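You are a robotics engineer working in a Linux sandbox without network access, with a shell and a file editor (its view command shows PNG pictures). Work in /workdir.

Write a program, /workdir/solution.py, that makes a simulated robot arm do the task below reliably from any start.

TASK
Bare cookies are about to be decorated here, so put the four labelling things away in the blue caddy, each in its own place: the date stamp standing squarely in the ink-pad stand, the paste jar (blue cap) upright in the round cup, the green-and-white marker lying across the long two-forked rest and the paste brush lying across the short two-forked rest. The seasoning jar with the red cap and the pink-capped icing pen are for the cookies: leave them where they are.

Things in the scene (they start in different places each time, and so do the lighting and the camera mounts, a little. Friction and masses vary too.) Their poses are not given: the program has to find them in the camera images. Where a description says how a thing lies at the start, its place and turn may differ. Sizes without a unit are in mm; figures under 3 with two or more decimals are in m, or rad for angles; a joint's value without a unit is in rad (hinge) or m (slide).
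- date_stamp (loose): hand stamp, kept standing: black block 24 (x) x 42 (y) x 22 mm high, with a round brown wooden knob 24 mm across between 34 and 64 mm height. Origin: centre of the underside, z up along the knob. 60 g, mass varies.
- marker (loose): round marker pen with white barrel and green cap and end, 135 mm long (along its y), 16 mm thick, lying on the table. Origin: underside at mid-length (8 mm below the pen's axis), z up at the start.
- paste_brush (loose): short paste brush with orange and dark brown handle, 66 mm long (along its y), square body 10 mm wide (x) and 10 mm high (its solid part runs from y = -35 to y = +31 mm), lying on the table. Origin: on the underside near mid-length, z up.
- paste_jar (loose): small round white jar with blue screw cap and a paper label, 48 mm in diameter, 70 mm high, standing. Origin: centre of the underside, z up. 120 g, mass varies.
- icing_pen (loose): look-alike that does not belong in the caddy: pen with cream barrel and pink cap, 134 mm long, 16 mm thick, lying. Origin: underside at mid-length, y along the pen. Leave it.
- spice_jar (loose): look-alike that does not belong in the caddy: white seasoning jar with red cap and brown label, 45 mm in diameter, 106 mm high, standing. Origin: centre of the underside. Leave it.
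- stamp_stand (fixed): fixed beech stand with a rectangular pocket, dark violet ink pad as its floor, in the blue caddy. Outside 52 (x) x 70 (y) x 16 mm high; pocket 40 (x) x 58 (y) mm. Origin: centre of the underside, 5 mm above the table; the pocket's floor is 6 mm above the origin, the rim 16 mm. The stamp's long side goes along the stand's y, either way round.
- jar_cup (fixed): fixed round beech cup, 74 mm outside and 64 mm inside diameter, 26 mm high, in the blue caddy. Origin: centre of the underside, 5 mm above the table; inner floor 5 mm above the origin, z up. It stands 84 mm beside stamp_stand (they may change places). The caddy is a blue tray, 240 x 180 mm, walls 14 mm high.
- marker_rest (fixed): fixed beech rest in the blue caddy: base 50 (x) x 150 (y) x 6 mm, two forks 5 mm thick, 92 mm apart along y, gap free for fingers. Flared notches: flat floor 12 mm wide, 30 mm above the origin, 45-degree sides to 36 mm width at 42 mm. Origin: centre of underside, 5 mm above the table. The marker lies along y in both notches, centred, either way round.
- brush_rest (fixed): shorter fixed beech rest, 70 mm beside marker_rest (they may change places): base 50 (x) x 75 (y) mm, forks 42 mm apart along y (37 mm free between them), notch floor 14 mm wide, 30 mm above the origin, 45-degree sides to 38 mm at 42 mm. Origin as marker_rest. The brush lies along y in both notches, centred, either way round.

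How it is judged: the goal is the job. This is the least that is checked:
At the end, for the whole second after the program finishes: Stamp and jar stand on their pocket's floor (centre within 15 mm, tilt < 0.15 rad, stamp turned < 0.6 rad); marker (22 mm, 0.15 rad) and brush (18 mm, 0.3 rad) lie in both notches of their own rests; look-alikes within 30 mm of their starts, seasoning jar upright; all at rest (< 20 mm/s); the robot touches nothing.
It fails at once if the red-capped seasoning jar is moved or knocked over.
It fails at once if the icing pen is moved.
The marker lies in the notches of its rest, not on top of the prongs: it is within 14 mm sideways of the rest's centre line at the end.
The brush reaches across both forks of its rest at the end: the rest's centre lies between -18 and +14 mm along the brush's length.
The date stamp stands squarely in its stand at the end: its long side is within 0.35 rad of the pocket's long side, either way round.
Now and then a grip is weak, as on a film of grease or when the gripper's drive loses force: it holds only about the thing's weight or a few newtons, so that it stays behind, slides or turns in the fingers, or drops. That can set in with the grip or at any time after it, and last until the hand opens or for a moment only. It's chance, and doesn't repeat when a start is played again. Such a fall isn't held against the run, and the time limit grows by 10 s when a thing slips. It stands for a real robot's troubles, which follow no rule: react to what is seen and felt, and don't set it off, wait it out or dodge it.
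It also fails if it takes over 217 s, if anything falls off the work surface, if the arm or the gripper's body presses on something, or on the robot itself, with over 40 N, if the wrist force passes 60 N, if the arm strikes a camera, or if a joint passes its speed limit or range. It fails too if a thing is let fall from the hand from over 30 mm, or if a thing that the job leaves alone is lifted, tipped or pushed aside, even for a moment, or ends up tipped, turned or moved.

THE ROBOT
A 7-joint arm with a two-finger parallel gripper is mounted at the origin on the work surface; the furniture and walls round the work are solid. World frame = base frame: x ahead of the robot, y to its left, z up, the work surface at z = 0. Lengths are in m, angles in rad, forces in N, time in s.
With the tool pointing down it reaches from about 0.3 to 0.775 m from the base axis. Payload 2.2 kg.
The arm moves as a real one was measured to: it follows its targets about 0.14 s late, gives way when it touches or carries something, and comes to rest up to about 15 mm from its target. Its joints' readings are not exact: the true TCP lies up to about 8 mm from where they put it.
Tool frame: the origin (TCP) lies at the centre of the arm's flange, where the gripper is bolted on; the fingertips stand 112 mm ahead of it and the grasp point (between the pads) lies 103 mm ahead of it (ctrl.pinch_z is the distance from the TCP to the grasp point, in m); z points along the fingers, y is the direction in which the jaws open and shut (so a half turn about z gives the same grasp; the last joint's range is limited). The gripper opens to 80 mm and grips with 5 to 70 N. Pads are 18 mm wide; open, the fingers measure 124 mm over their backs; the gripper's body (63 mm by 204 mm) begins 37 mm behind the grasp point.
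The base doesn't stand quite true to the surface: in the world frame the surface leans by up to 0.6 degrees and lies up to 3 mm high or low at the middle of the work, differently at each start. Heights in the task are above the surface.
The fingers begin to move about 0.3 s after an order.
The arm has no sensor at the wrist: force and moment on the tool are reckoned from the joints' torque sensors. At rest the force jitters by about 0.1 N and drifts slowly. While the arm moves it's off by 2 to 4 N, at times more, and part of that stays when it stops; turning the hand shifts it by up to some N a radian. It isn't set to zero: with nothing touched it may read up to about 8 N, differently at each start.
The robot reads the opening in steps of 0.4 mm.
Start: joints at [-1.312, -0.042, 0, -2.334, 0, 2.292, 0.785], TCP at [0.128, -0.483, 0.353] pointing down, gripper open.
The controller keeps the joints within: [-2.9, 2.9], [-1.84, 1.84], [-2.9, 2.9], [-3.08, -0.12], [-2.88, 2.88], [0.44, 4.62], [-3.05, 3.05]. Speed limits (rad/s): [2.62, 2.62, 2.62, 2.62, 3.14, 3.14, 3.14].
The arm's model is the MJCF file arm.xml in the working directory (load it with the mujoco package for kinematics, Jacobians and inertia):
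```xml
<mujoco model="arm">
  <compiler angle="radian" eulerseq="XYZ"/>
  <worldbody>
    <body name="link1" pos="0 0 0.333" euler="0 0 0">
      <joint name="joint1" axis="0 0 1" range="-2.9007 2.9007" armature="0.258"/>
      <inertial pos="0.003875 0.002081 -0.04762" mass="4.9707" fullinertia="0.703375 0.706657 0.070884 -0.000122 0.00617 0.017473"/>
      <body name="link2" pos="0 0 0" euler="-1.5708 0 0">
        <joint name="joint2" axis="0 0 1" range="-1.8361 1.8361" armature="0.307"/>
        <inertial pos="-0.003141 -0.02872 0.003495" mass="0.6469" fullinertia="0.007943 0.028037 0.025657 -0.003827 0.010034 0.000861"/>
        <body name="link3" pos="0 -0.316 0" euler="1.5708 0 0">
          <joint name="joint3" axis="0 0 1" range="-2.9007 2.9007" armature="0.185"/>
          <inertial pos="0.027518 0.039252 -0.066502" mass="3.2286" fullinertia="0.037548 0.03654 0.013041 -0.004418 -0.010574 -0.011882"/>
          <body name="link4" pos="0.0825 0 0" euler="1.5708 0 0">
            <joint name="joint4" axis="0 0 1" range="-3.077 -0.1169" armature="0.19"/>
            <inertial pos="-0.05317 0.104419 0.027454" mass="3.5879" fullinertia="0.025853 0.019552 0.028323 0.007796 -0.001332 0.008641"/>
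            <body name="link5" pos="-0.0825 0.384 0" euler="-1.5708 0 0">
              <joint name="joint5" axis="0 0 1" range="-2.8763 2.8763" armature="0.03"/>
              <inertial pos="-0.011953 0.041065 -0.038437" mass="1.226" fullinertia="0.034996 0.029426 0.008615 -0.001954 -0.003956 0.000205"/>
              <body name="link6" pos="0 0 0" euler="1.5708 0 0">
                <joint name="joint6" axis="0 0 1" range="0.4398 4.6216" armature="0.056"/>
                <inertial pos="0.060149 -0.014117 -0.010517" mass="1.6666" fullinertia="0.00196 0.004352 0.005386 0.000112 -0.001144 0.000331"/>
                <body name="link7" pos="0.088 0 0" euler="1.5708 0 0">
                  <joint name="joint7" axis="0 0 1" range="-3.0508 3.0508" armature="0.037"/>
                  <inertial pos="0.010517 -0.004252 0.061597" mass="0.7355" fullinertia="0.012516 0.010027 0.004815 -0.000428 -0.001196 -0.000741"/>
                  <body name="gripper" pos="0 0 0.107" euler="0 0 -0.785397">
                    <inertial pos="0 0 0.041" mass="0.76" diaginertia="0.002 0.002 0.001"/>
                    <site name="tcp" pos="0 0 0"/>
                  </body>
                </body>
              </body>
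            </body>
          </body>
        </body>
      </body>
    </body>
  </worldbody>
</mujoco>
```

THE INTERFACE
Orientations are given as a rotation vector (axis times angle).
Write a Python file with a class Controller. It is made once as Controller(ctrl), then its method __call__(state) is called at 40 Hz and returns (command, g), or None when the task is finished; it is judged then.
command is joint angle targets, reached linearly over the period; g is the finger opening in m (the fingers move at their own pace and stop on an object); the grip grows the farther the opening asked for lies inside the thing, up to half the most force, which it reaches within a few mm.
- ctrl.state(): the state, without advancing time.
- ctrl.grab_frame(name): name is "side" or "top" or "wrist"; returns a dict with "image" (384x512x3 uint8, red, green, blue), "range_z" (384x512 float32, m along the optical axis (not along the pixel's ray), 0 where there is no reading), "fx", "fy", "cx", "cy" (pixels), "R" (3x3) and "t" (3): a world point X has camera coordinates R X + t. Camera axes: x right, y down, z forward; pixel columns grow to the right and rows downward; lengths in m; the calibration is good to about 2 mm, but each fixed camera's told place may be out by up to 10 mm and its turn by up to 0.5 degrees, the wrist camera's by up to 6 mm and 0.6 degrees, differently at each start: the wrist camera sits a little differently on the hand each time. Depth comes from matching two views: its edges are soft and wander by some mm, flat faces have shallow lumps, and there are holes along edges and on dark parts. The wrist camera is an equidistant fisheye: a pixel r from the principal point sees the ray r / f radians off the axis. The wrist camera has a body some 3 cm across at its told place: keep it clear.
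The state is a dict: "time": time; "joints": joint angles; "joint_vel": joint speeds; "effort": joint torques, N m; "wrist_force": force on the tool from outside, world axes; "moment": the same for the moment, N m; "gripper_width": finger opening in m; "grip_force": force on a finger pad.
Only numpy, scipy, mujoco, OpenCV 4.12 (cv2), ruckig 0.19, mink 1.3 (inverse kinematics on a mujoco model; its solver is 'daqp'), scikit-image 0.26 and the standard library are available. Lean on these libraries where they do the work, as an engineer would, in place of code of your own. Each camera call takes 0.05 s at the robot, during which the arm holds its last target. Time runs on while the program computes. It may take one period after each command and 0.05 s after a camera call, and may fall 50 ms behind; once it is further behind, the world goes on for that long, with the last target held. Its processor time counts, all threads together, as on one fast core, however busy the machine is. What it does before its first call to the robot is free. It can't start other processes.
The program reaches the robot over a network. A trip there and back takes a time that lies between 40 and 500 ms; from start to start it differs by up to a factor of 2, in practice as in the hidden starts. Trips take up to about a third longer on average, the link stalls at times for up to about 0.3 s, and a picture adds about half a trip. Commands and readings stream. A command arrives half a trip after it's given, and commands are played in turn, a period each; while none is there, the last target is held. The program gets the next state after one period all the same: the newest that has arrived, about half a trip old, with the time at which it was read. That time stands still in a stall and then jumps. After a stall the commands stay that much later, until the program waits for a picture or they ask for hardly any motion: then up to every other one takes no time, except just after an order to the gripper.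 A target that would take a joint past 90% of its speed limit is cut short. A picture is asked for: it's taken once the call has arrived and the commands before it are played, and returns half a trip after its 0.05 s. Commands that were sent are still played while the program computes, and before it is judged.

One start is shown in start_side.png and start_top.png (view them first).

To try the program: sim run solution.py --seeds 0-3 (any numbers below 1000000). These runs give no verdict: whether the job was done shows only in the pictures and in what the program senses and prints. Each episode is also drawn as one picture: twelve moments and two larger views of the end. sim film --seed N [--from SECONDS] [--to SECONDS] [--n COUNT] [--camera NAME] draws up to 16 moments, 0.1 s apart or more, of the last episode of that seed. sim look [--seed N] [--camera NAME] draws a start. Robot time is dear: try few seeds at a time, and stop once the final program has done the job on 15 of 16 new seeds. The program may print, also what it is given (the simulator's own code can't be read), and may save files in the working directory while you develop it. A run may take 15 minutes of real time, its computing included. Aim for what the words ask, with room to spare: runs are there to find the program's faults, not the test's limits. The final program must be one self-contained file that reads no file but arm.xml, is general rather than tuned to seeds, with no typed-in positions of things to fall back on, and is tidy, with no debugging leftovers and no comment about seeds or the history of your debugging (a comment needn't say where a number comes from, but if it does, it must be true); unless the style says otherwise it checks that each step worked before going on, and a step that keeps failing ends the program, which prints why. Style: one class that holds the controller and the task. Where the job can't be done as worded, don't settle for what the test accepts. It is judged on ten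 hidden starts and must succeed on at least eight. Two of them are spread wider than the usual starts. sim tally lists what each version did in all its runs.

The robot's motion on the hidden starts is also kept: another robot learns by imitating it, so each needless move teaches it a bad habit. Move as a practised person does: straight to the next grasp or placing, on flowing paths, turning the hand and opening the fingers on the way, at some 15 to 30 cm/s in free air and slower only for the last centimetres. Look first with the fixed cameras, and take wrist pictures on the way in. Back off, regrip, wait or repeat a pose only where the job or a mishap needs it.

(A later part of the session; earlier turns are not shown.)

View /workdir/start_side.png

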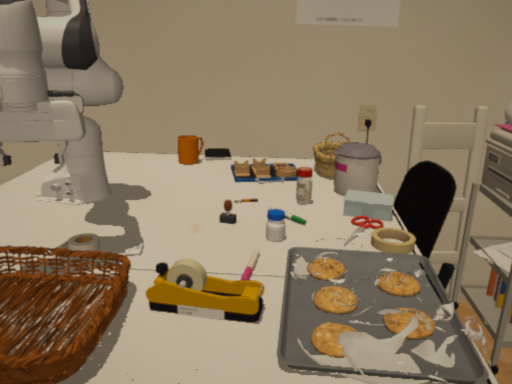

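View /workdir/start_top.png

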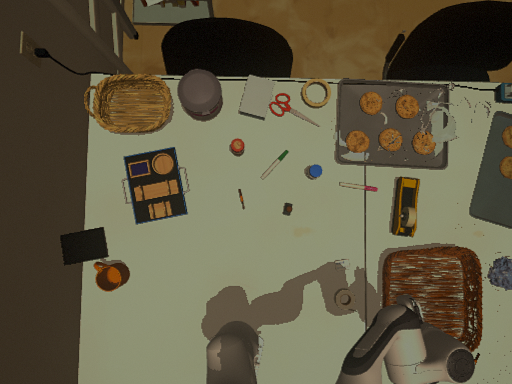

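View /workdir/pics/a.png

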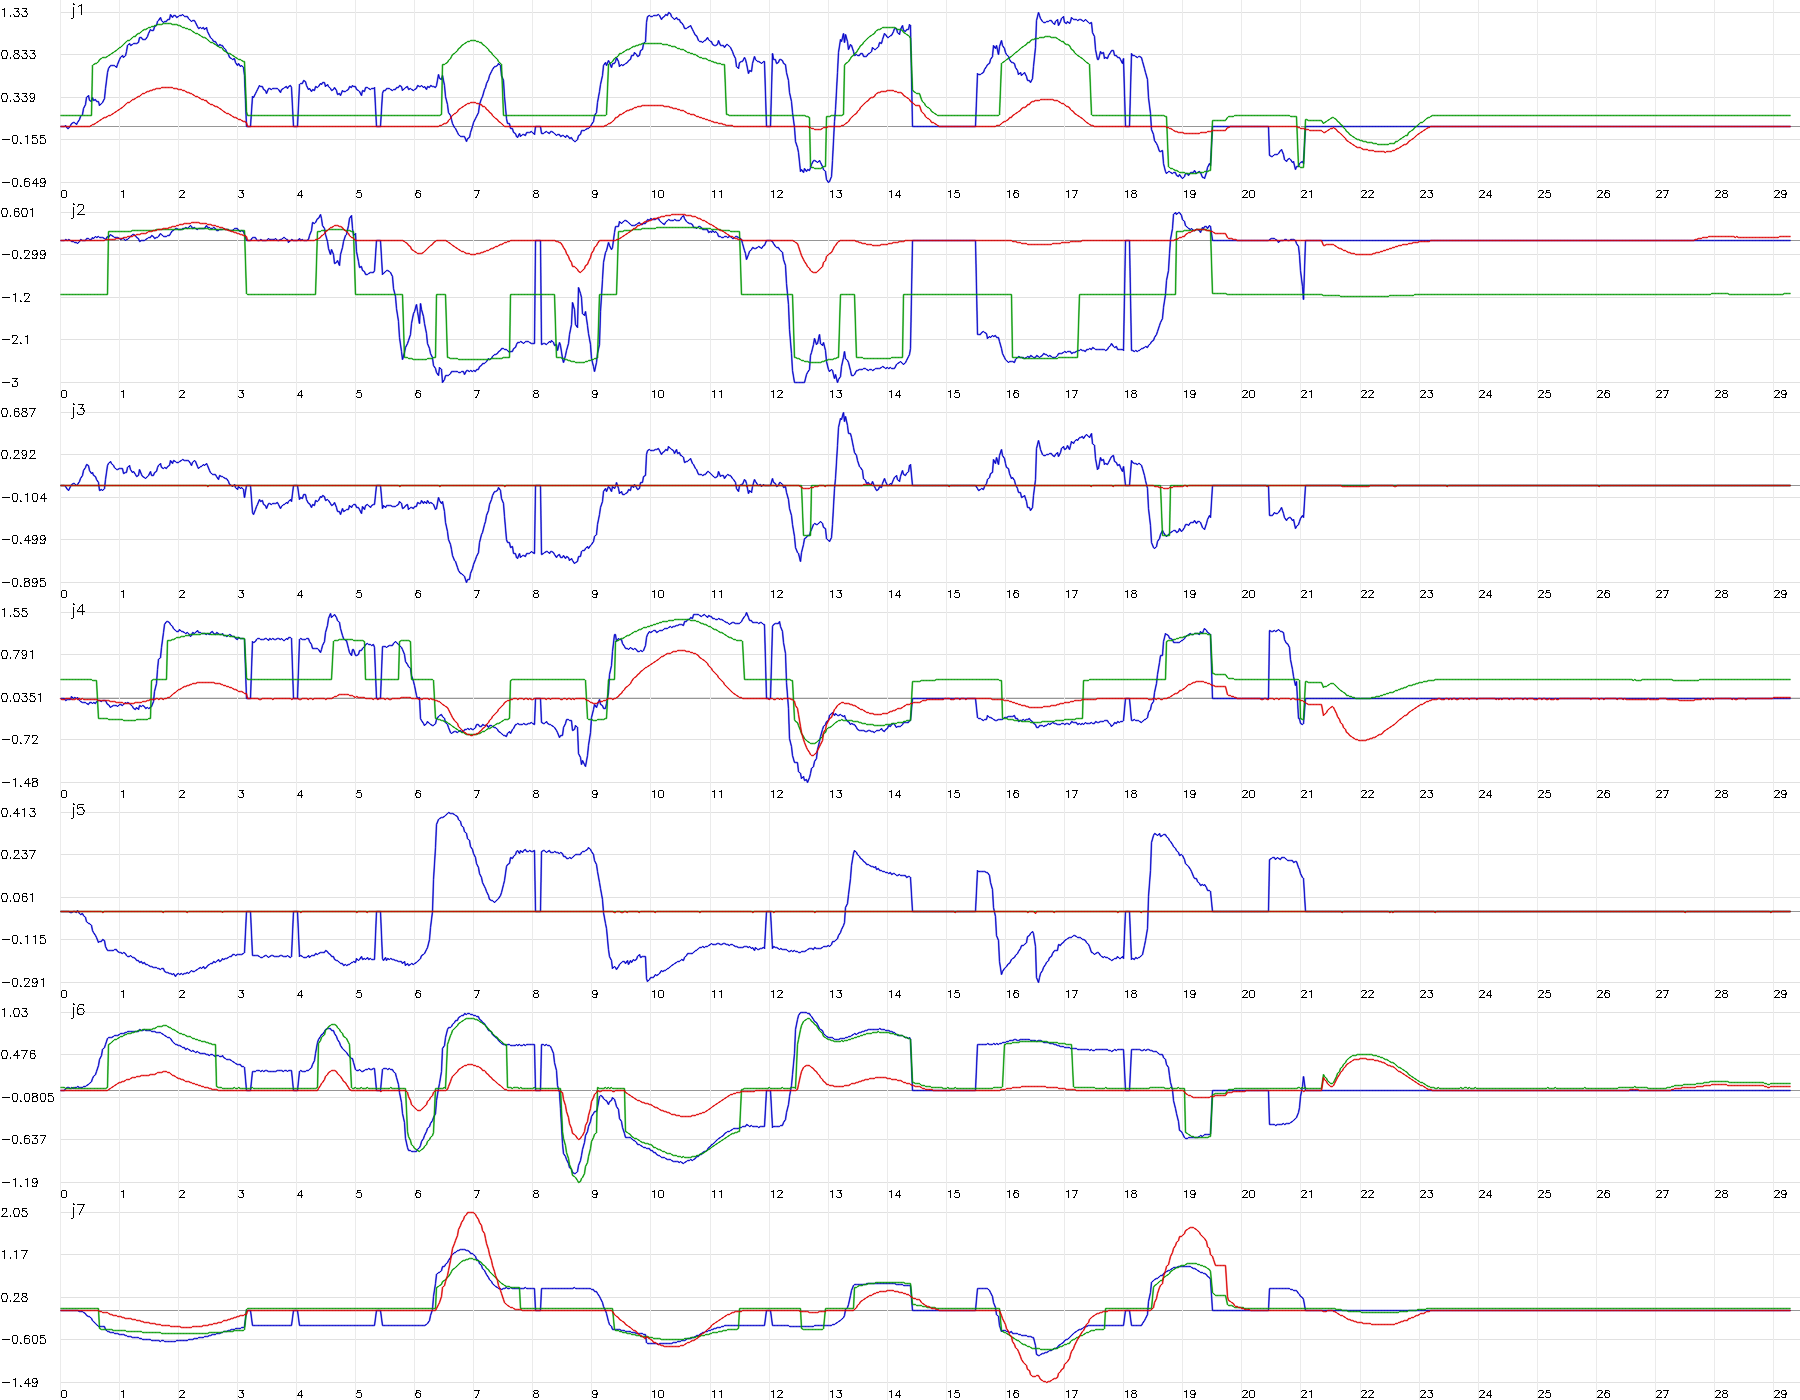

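```bash
cd /workdir; python - <<'E'
s=open('solution.py').read()
s=s.replace('''        density = np.zeros(index.max(0) + 11, np.float32)
        np.add.at(density, tuple(index.T), mark)
        blobs = cv2.GaussianBlur(density, (0, 0), 2.5) - 1.5 * cv2.GaussianBlur(density, (0, 0), 9)
        peaks = peak_local_max(blobs, min_distance=5, threshold_abs=0.01 * cell ** 2, num_peaks=seeds)
''','''        crowd = np.maximum(view.tints["warm"], view.tints["raised"])
        own, others = np.zeros((2, *(index.max(0) + 11)), np.float32)
        np.add.at(own, tuple(index.T), mark / cell ** 2)
        np.add.at(others, tuple(index.T), crowd * view.area / cell ** 2)
        blobs = cv2.GaussianBlur(own, (0, 0), 2.5) / (0.1 + aloofness * cv2.GaussianBlur(others, (0, 0), 8)) ** 2
        peaks = peak_local_max(blobs, min_distance=5, threshold_abs=0.3, num_peaks=seeds)
''')
s=s.replace('''        crowd = np.maximum(view.tints["warm"], view.tints["raised"])
        best = (0.0''','''        best = (0.0''')
s=s.replace('''        level = [turn(yaw) for yaw in np.radians(np.arange(0, 360, 5))]
        matches = [self.match(layout, view, level, [layout.anchor[2]], 2, 0) for layout in self.layouts]
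        index = int(np.argmax([score for score, _ in matches]))
        score, pose = matches[index]
        if score < 0.4:
            return "caddy"
        self.caddy = self.layouts[index]
        self.caddy.pose = self.align_outline(self.caddy, view, pose)
''','''        level = [turn(yaw) for yaw in np.radians(np.arange(0, 360, 5))]
        score, pose, caddy = max((self.match(c, view, level, [c.anchor[2]], 2, 0) + (c,) for c in self.layouts[:2]),
                                 key=lambda match: match[0])
        if score < 0.4:
            return "caddy"
        pose = self.align_outline(caddy, view, pose)
        wood = to_local(view.points[view.tints["warm"] > 0.5], pose)
        self.caddy = max(self.layouts, key=lambda layout: np.sum(layout.wood(wood) < view.noise))
        self.caddy.pose = self.align_outline(self.caddy, view, pose)
''')
s=s.replace('("dark", tray)], shape=shape,','("dark", tray)], shape=shape, wood=wood,')
s=s.replace('''        keep = ~self.on_caddy(view)
''','''        keep = ~self.on_caddy(view) & (np.hypot(*view.points[:, :2].T) < 0.87)
''')
open('solution.py','w').write(s)
E
sed -i 's/    except RuntimeError as e: print(e)/    except RuntimeError as e: print(p,e,sc); continue/' dev/off.py
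export OMP_NUM_THREADS=1 OPENBLAS_NUM_THREADS=1; python dev/off.py
```

View /workdir/pics/a.png

```text
data/cap0_981.pkl 1.07 0.02 [-2.657  -3.914  -2.1857] ['caddy 0.93', 'caddy 0.75', 'marker 0.91', 'brush 1.31', 'stamp 0.96', 'jar 1.56'] 20027 marker [ 0.4436 -0.3409  0.0103 -0.0866  0.    ] 0.087
data/cap1_980.pkl 1.22 0.22 [-2.9458  2.4593 -3.5817] ['caddy 1.03', 'caddy 0.76', 'marker 0.96', 'brush 1.44', 'stamp 0.86', 'jar 1.63'] 19260 brush [ 0.8263 -0.1578  0.0103  1.0521  0.    ] -0.006
data/cap_1fd1e8.pkl 1.64 0.02 [ 3.927  -4.1881  1.3423] ['caddy 0.68', 'caddy 0.96', 'marker 0.91', 'brush 1.36', 'stamp 0.83', 'jar 1.41'] 19866 marker [ 0.485  -0.3214  0.0103  0.7927  0.    ] 0.048
data/cap_2c25a3.pkl 0.88 0.01 [-5.1509  1.3135  0.5999] ['caddy 0.76', 'caddy 0.94', 'marker 0.88', 'brush 1.47', 'stamp 0.94', 'jar 1.63'] 20451 brush [ 0.4918 -0.3238  0.0103  1.2797  0.    ] 0.030
data/cap_983db9.pkl 0.77 0.08 [-1.1712  0.4566 -6.0515] ['caddy 1.04', 'caddy 0.81', 'marker 1.01', 'brush 1.48', 'stamp 0.90', 'jar 1.40'] 19391 brush [ 0.8231 -0.1645  0.0103  1.0436  0.    ] 0.007
data/cap_a98b5f.pkl 0.67 0.08 [-3.1482 -3.356  -1.9563] ['caddy 0.97', 'caddy 0.78', 'marker 0.90', 'brush 1.59', 'stamp 0.86', 'jar 1.51'] 20128 brush [ 0.8144 -0.1582  0.0103  1.0136  0.    ] -0.005
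data/cap_adbacb.pkl 0.71 0.01 [ 0.1174  0.495  -3.5363] ['caddy 1.04', 'caddy 0.78', 'marker 0.77', 'brush 1.87', 'stamp 0.81', 'jar 1.65'] 19660 marker [ 0.4043 -0.2597  0.0103 -1.9026  0.    ] 0.051
```

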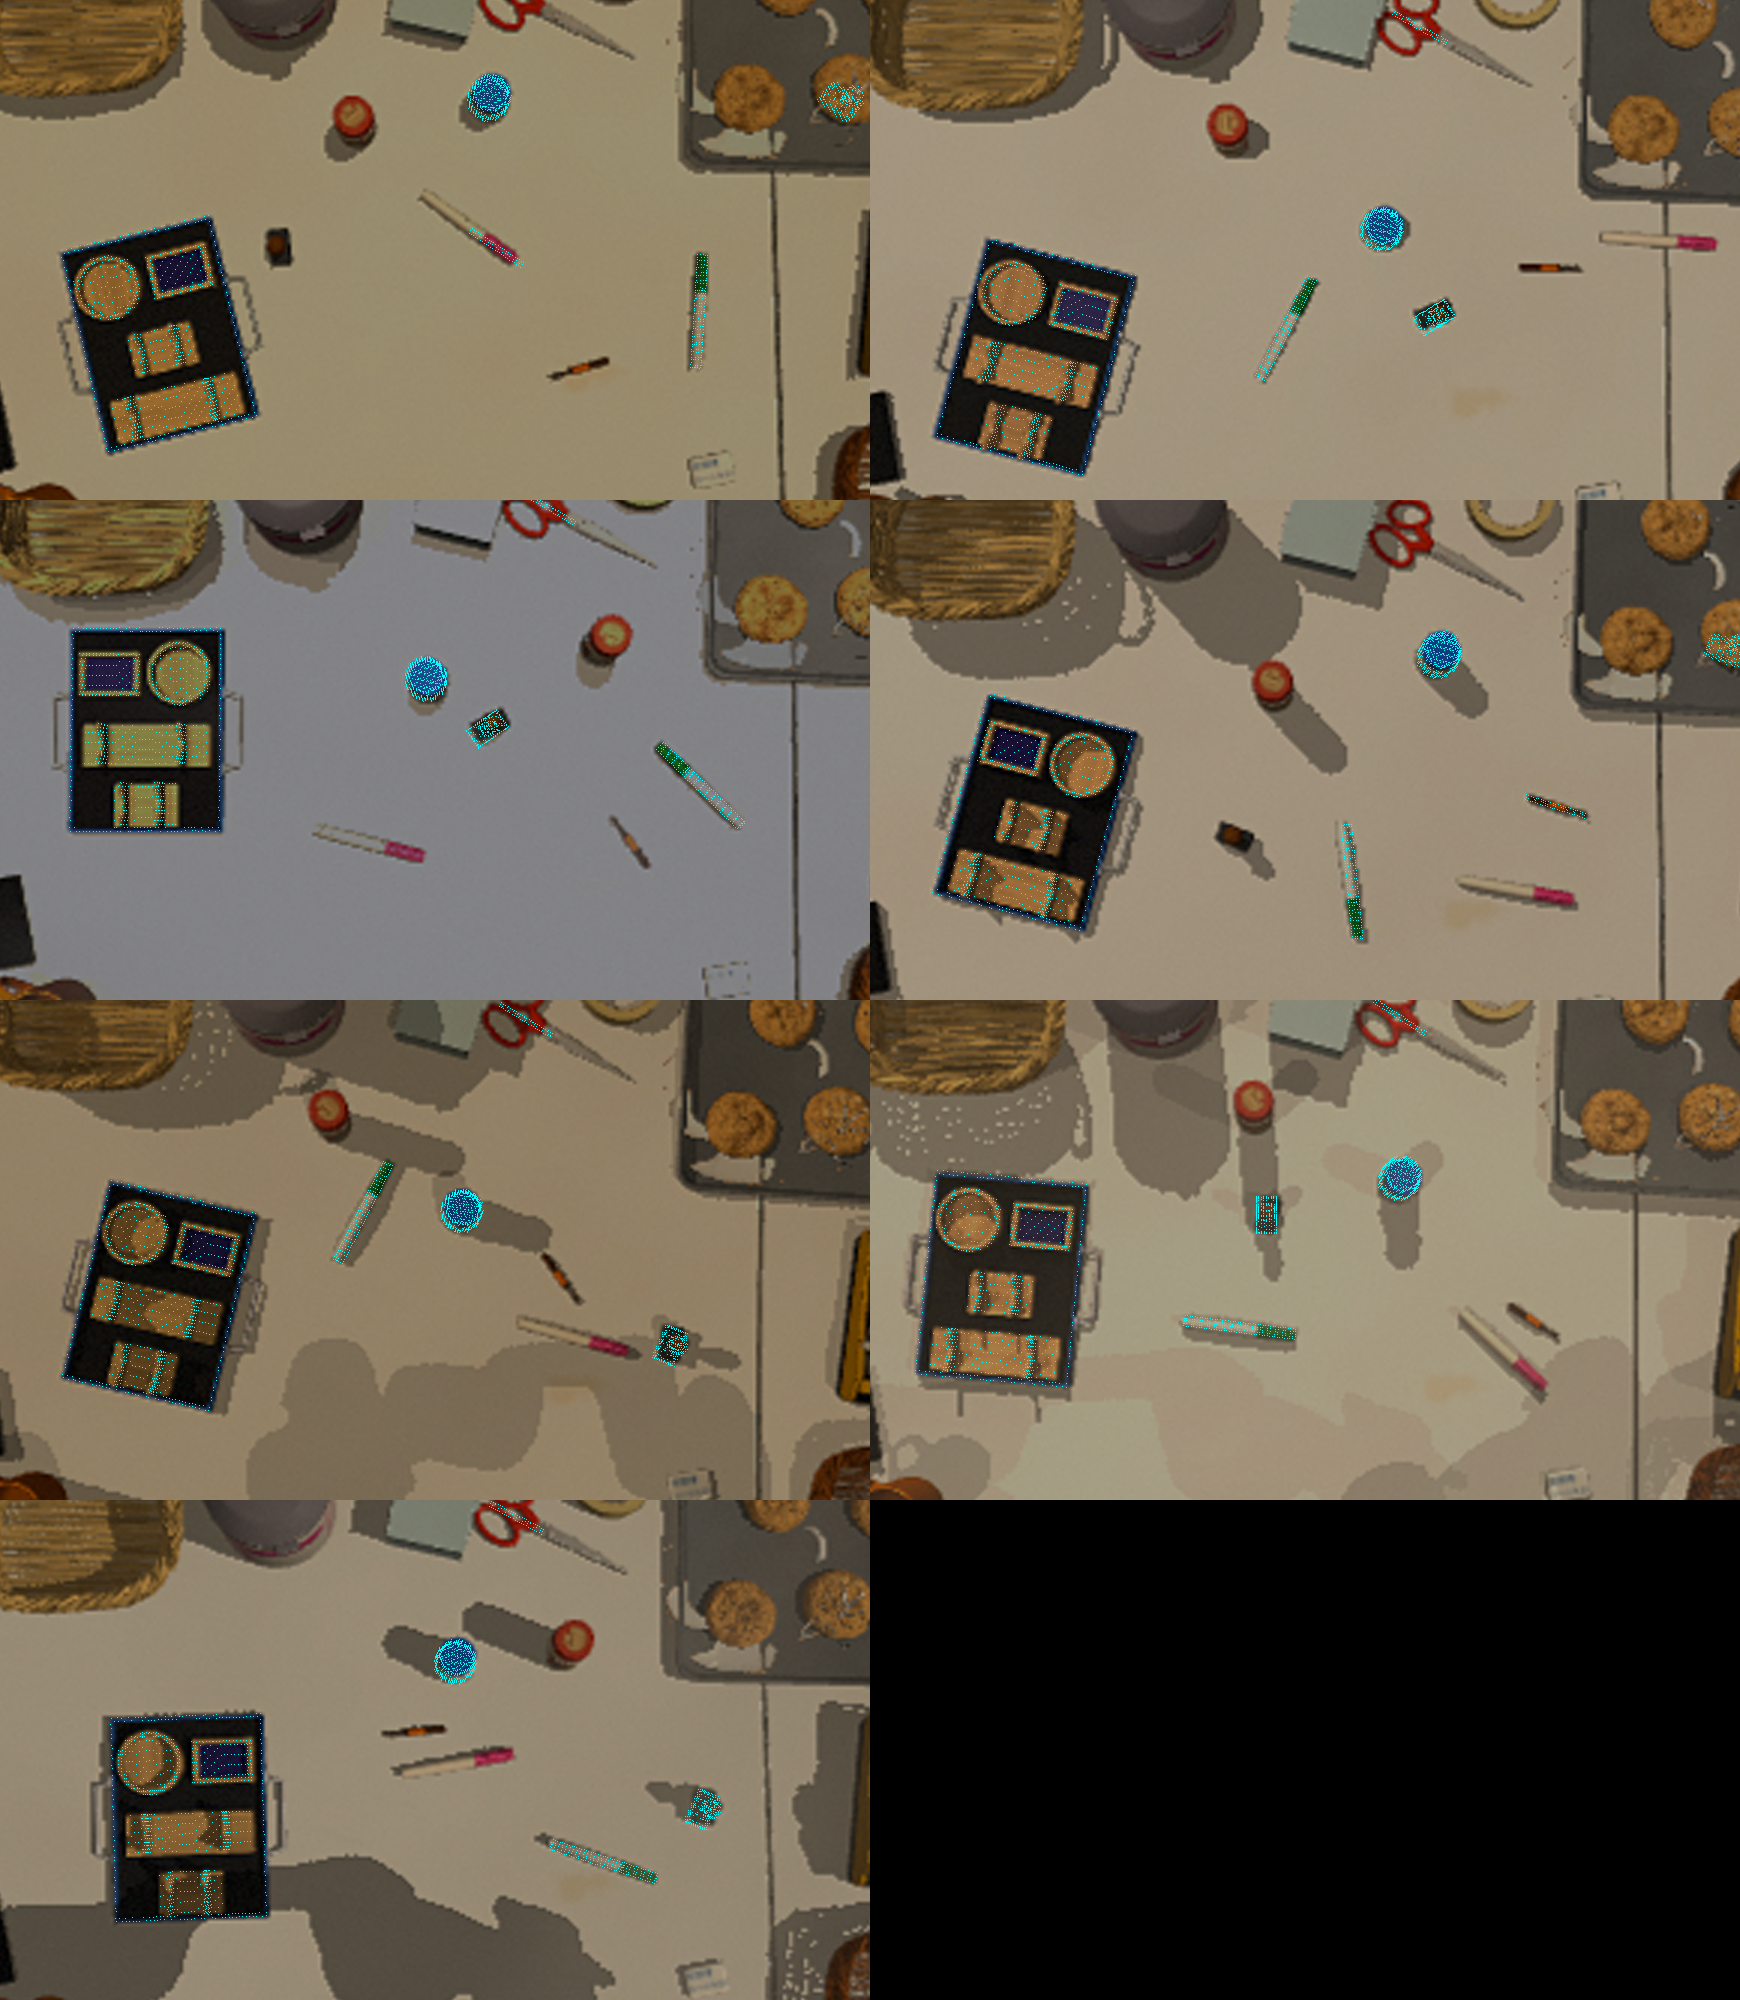

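```bash
cd /workdir; python - <<'E'
s=open('solution.py').read()
def rep(a,b):
    global s
    assert a in s,a
    s=s.replace(a,b)
rep('dark = ramp(-total, -2.6, -2.0)','dark = 1 - ramp(np.max([r, g, b], axis=0), 0.7, 0.9)\n        red = ramp((r - g) / total, 0.3, 0.42)')
rep('''"warm": ramp((r - b) / total, 0.08, 0.18),''','''"warm": ramp((r - b) / total, 0.08, 0.18) * ramp((g - b) / np.maximum(r - b, 0.05), 0.15, 0.3),''')
rep('''np.maximum(thin_dark, raised * dark),''','''np.maximum(thin_dark, raised * dark) * (1 - red),''')
rep('''(1 - tints["blue"]) * (1 - tints["green"])''','''(1 - tints["blue"]) * (1 - tints["green"])''')
rep('''[("dark_raised", union(box((-21, 21), (-12, 12), (0, 22)), rod(2, 22, 36, 5),
                                                   rod(2, 33, 64, 11.5, 11)))],''','''[("dark_raised", rod(2, 33, 64, 11.5, 11)),
                             ("dark_raised", union(box((-21, 21), (-12, 12), (0, 22)), rod(2, 22, 36, 5)))],''')
rep('area=20e-4,','area=20e-4, mark_area=7e-4,');rep('area=6e-4,','area=6e-4, mark_area=2e-4,');rep('area=10e-4,','area=10e-4, mark_area=3e-4,');rep('area=14e-4,','area=14e-4, mark_area=9e-4,');rep('area=0.04,','area=0.04, mark_area=23e-4,')
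rep('gaps = [shape(local) - view.noise for','gaps = [shape(local) - 0.002 for')
rep('ramp(covered[0] @ area, 0, 0.04)','ramp(covered[0] @ area, 0, body.mark_area / body.area / 2)')
rep('''- aloofness * ((gap > 0.003) & (gap < 0.015)) @''','''- aloofness * ((gap > 0.004) & (gap < 0.02)) @''')
rep('''        best = (0.0, None)
''','''        best = (0.0, None)
''')
open('solution.py','w').write(s)
s=open('dev/off.py').read()
rep('''r=m0(body,*a); sc.append(f'{body.name} {r[0]:.2f}'); return r''','''r=m0(body,*a); x=f'{body.name} {r[0]:.2f}'
        if body.name!='caddy' and r[1] is not None and len(sys.argv)<3:
            x+='/%.2f'%m0(body,c.subset(a[0],np.linalg.norm(a[0].points-r[1][0],axis=1)>.08),*a[1:])[0]
        sc.append(x); return r''')
open('dev/off.py','w').write(s)
E
export OMP_NUM_THREADS=1 OPENBLAS_NUM_THREADS=1; python dev/off.py
```

View /workdir/pics/a.png

```text
data/cap0_981.pkl 0.73 0.01 [-2.657  -3.914  -2.1857] ['caddy 0.73', 'caddy 0.55', 'marker 0.81/0.00', 'brush 0.97/0.00', 'stamp 0.68/0.13', 'jar 1.31/0.00'] 20266 marker [ 0.4439 -0.3409  0.0103 -0.0865  0.    ] 0.049
data/cap1_980.pkl 0.71 0.04 [-2.9458  2.4593 -3.5817] ['caddy 0.80', 'caddy 0.56', 'marker 0.92/0.00', 'brush 1.10/0.22', 'stamp 0.68/0.05', 'jar 1.30/0.00'] 19279 brush [ 0.5375 -0.3029  0.0103 -1.5451  0.    ] 0.035
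data/cap_1fd1e8.pkl 1.10 0.01 [ 3.927  -4.1881  1.3423] ['caddy 0.49', 'caddy 0.73', 'marker 0.78/0.00', 'brush 0.96/0.00', 'stamp 0.67/0.00', 'jar 1.21/0.00'] 19908 marker [ 0.485  -0.3214  0.0103  0.7927  0.    ] 0.039
data/cap_2c25a3.pkl 1.02 0.01 [-5.1509  1.3135  0.5999] ['caddy 0.57', 'caddy 0.75', 'marker 0.81/0.00', 'brush 1.22/0.00', 'stamp 0.69/0.13', 'jar 1.36/0.00'] 20624 brush [ 0.4918 -0.324   0.0103  1.2806  0.    ] 0.030
data/cap_983db9.pkl 1.00 0.01 [-1.1712  0.4566 -6.0515] ['caddy 0.86', 'caddy 0.62', 'marker 0.88/0.00', 'brush 1.19/0.00', 'stamp 0.70/0.04', 'jar 1.04/0.00'] 19415 brush [ 0.511  -0.2088  0.0103  0.6791  0.    ] 0.026
data/cap_a98b5f.pkl 1.06 0.02 [-3.1482 -3.356  -1.9563] ['caddy 0.77', 'caddy 0.60', 'marker 0.84/0.00', 'brush 1.20/0.00', 'stamp 0.71/0.00', 'jar 1.29/0.00'] 20142 brush [ 0.4516 -0.3226  0.0103  1.0086  0.    ] 0.013
data/cap_adbacb.pkl 0.88 0.00 [ 0.1174  0.495  -3.5363] ['caddy 0.83', 'caddy 0.56', 'marker 0.76/0.00', 'brush 1.07/0.00', 'stamp 0.68/0.00', 'jar 1.34/0.00'] 19667 marker [ 0.4043 -0.2597  0.0103 -1.9026  0.    ] 0.051
```

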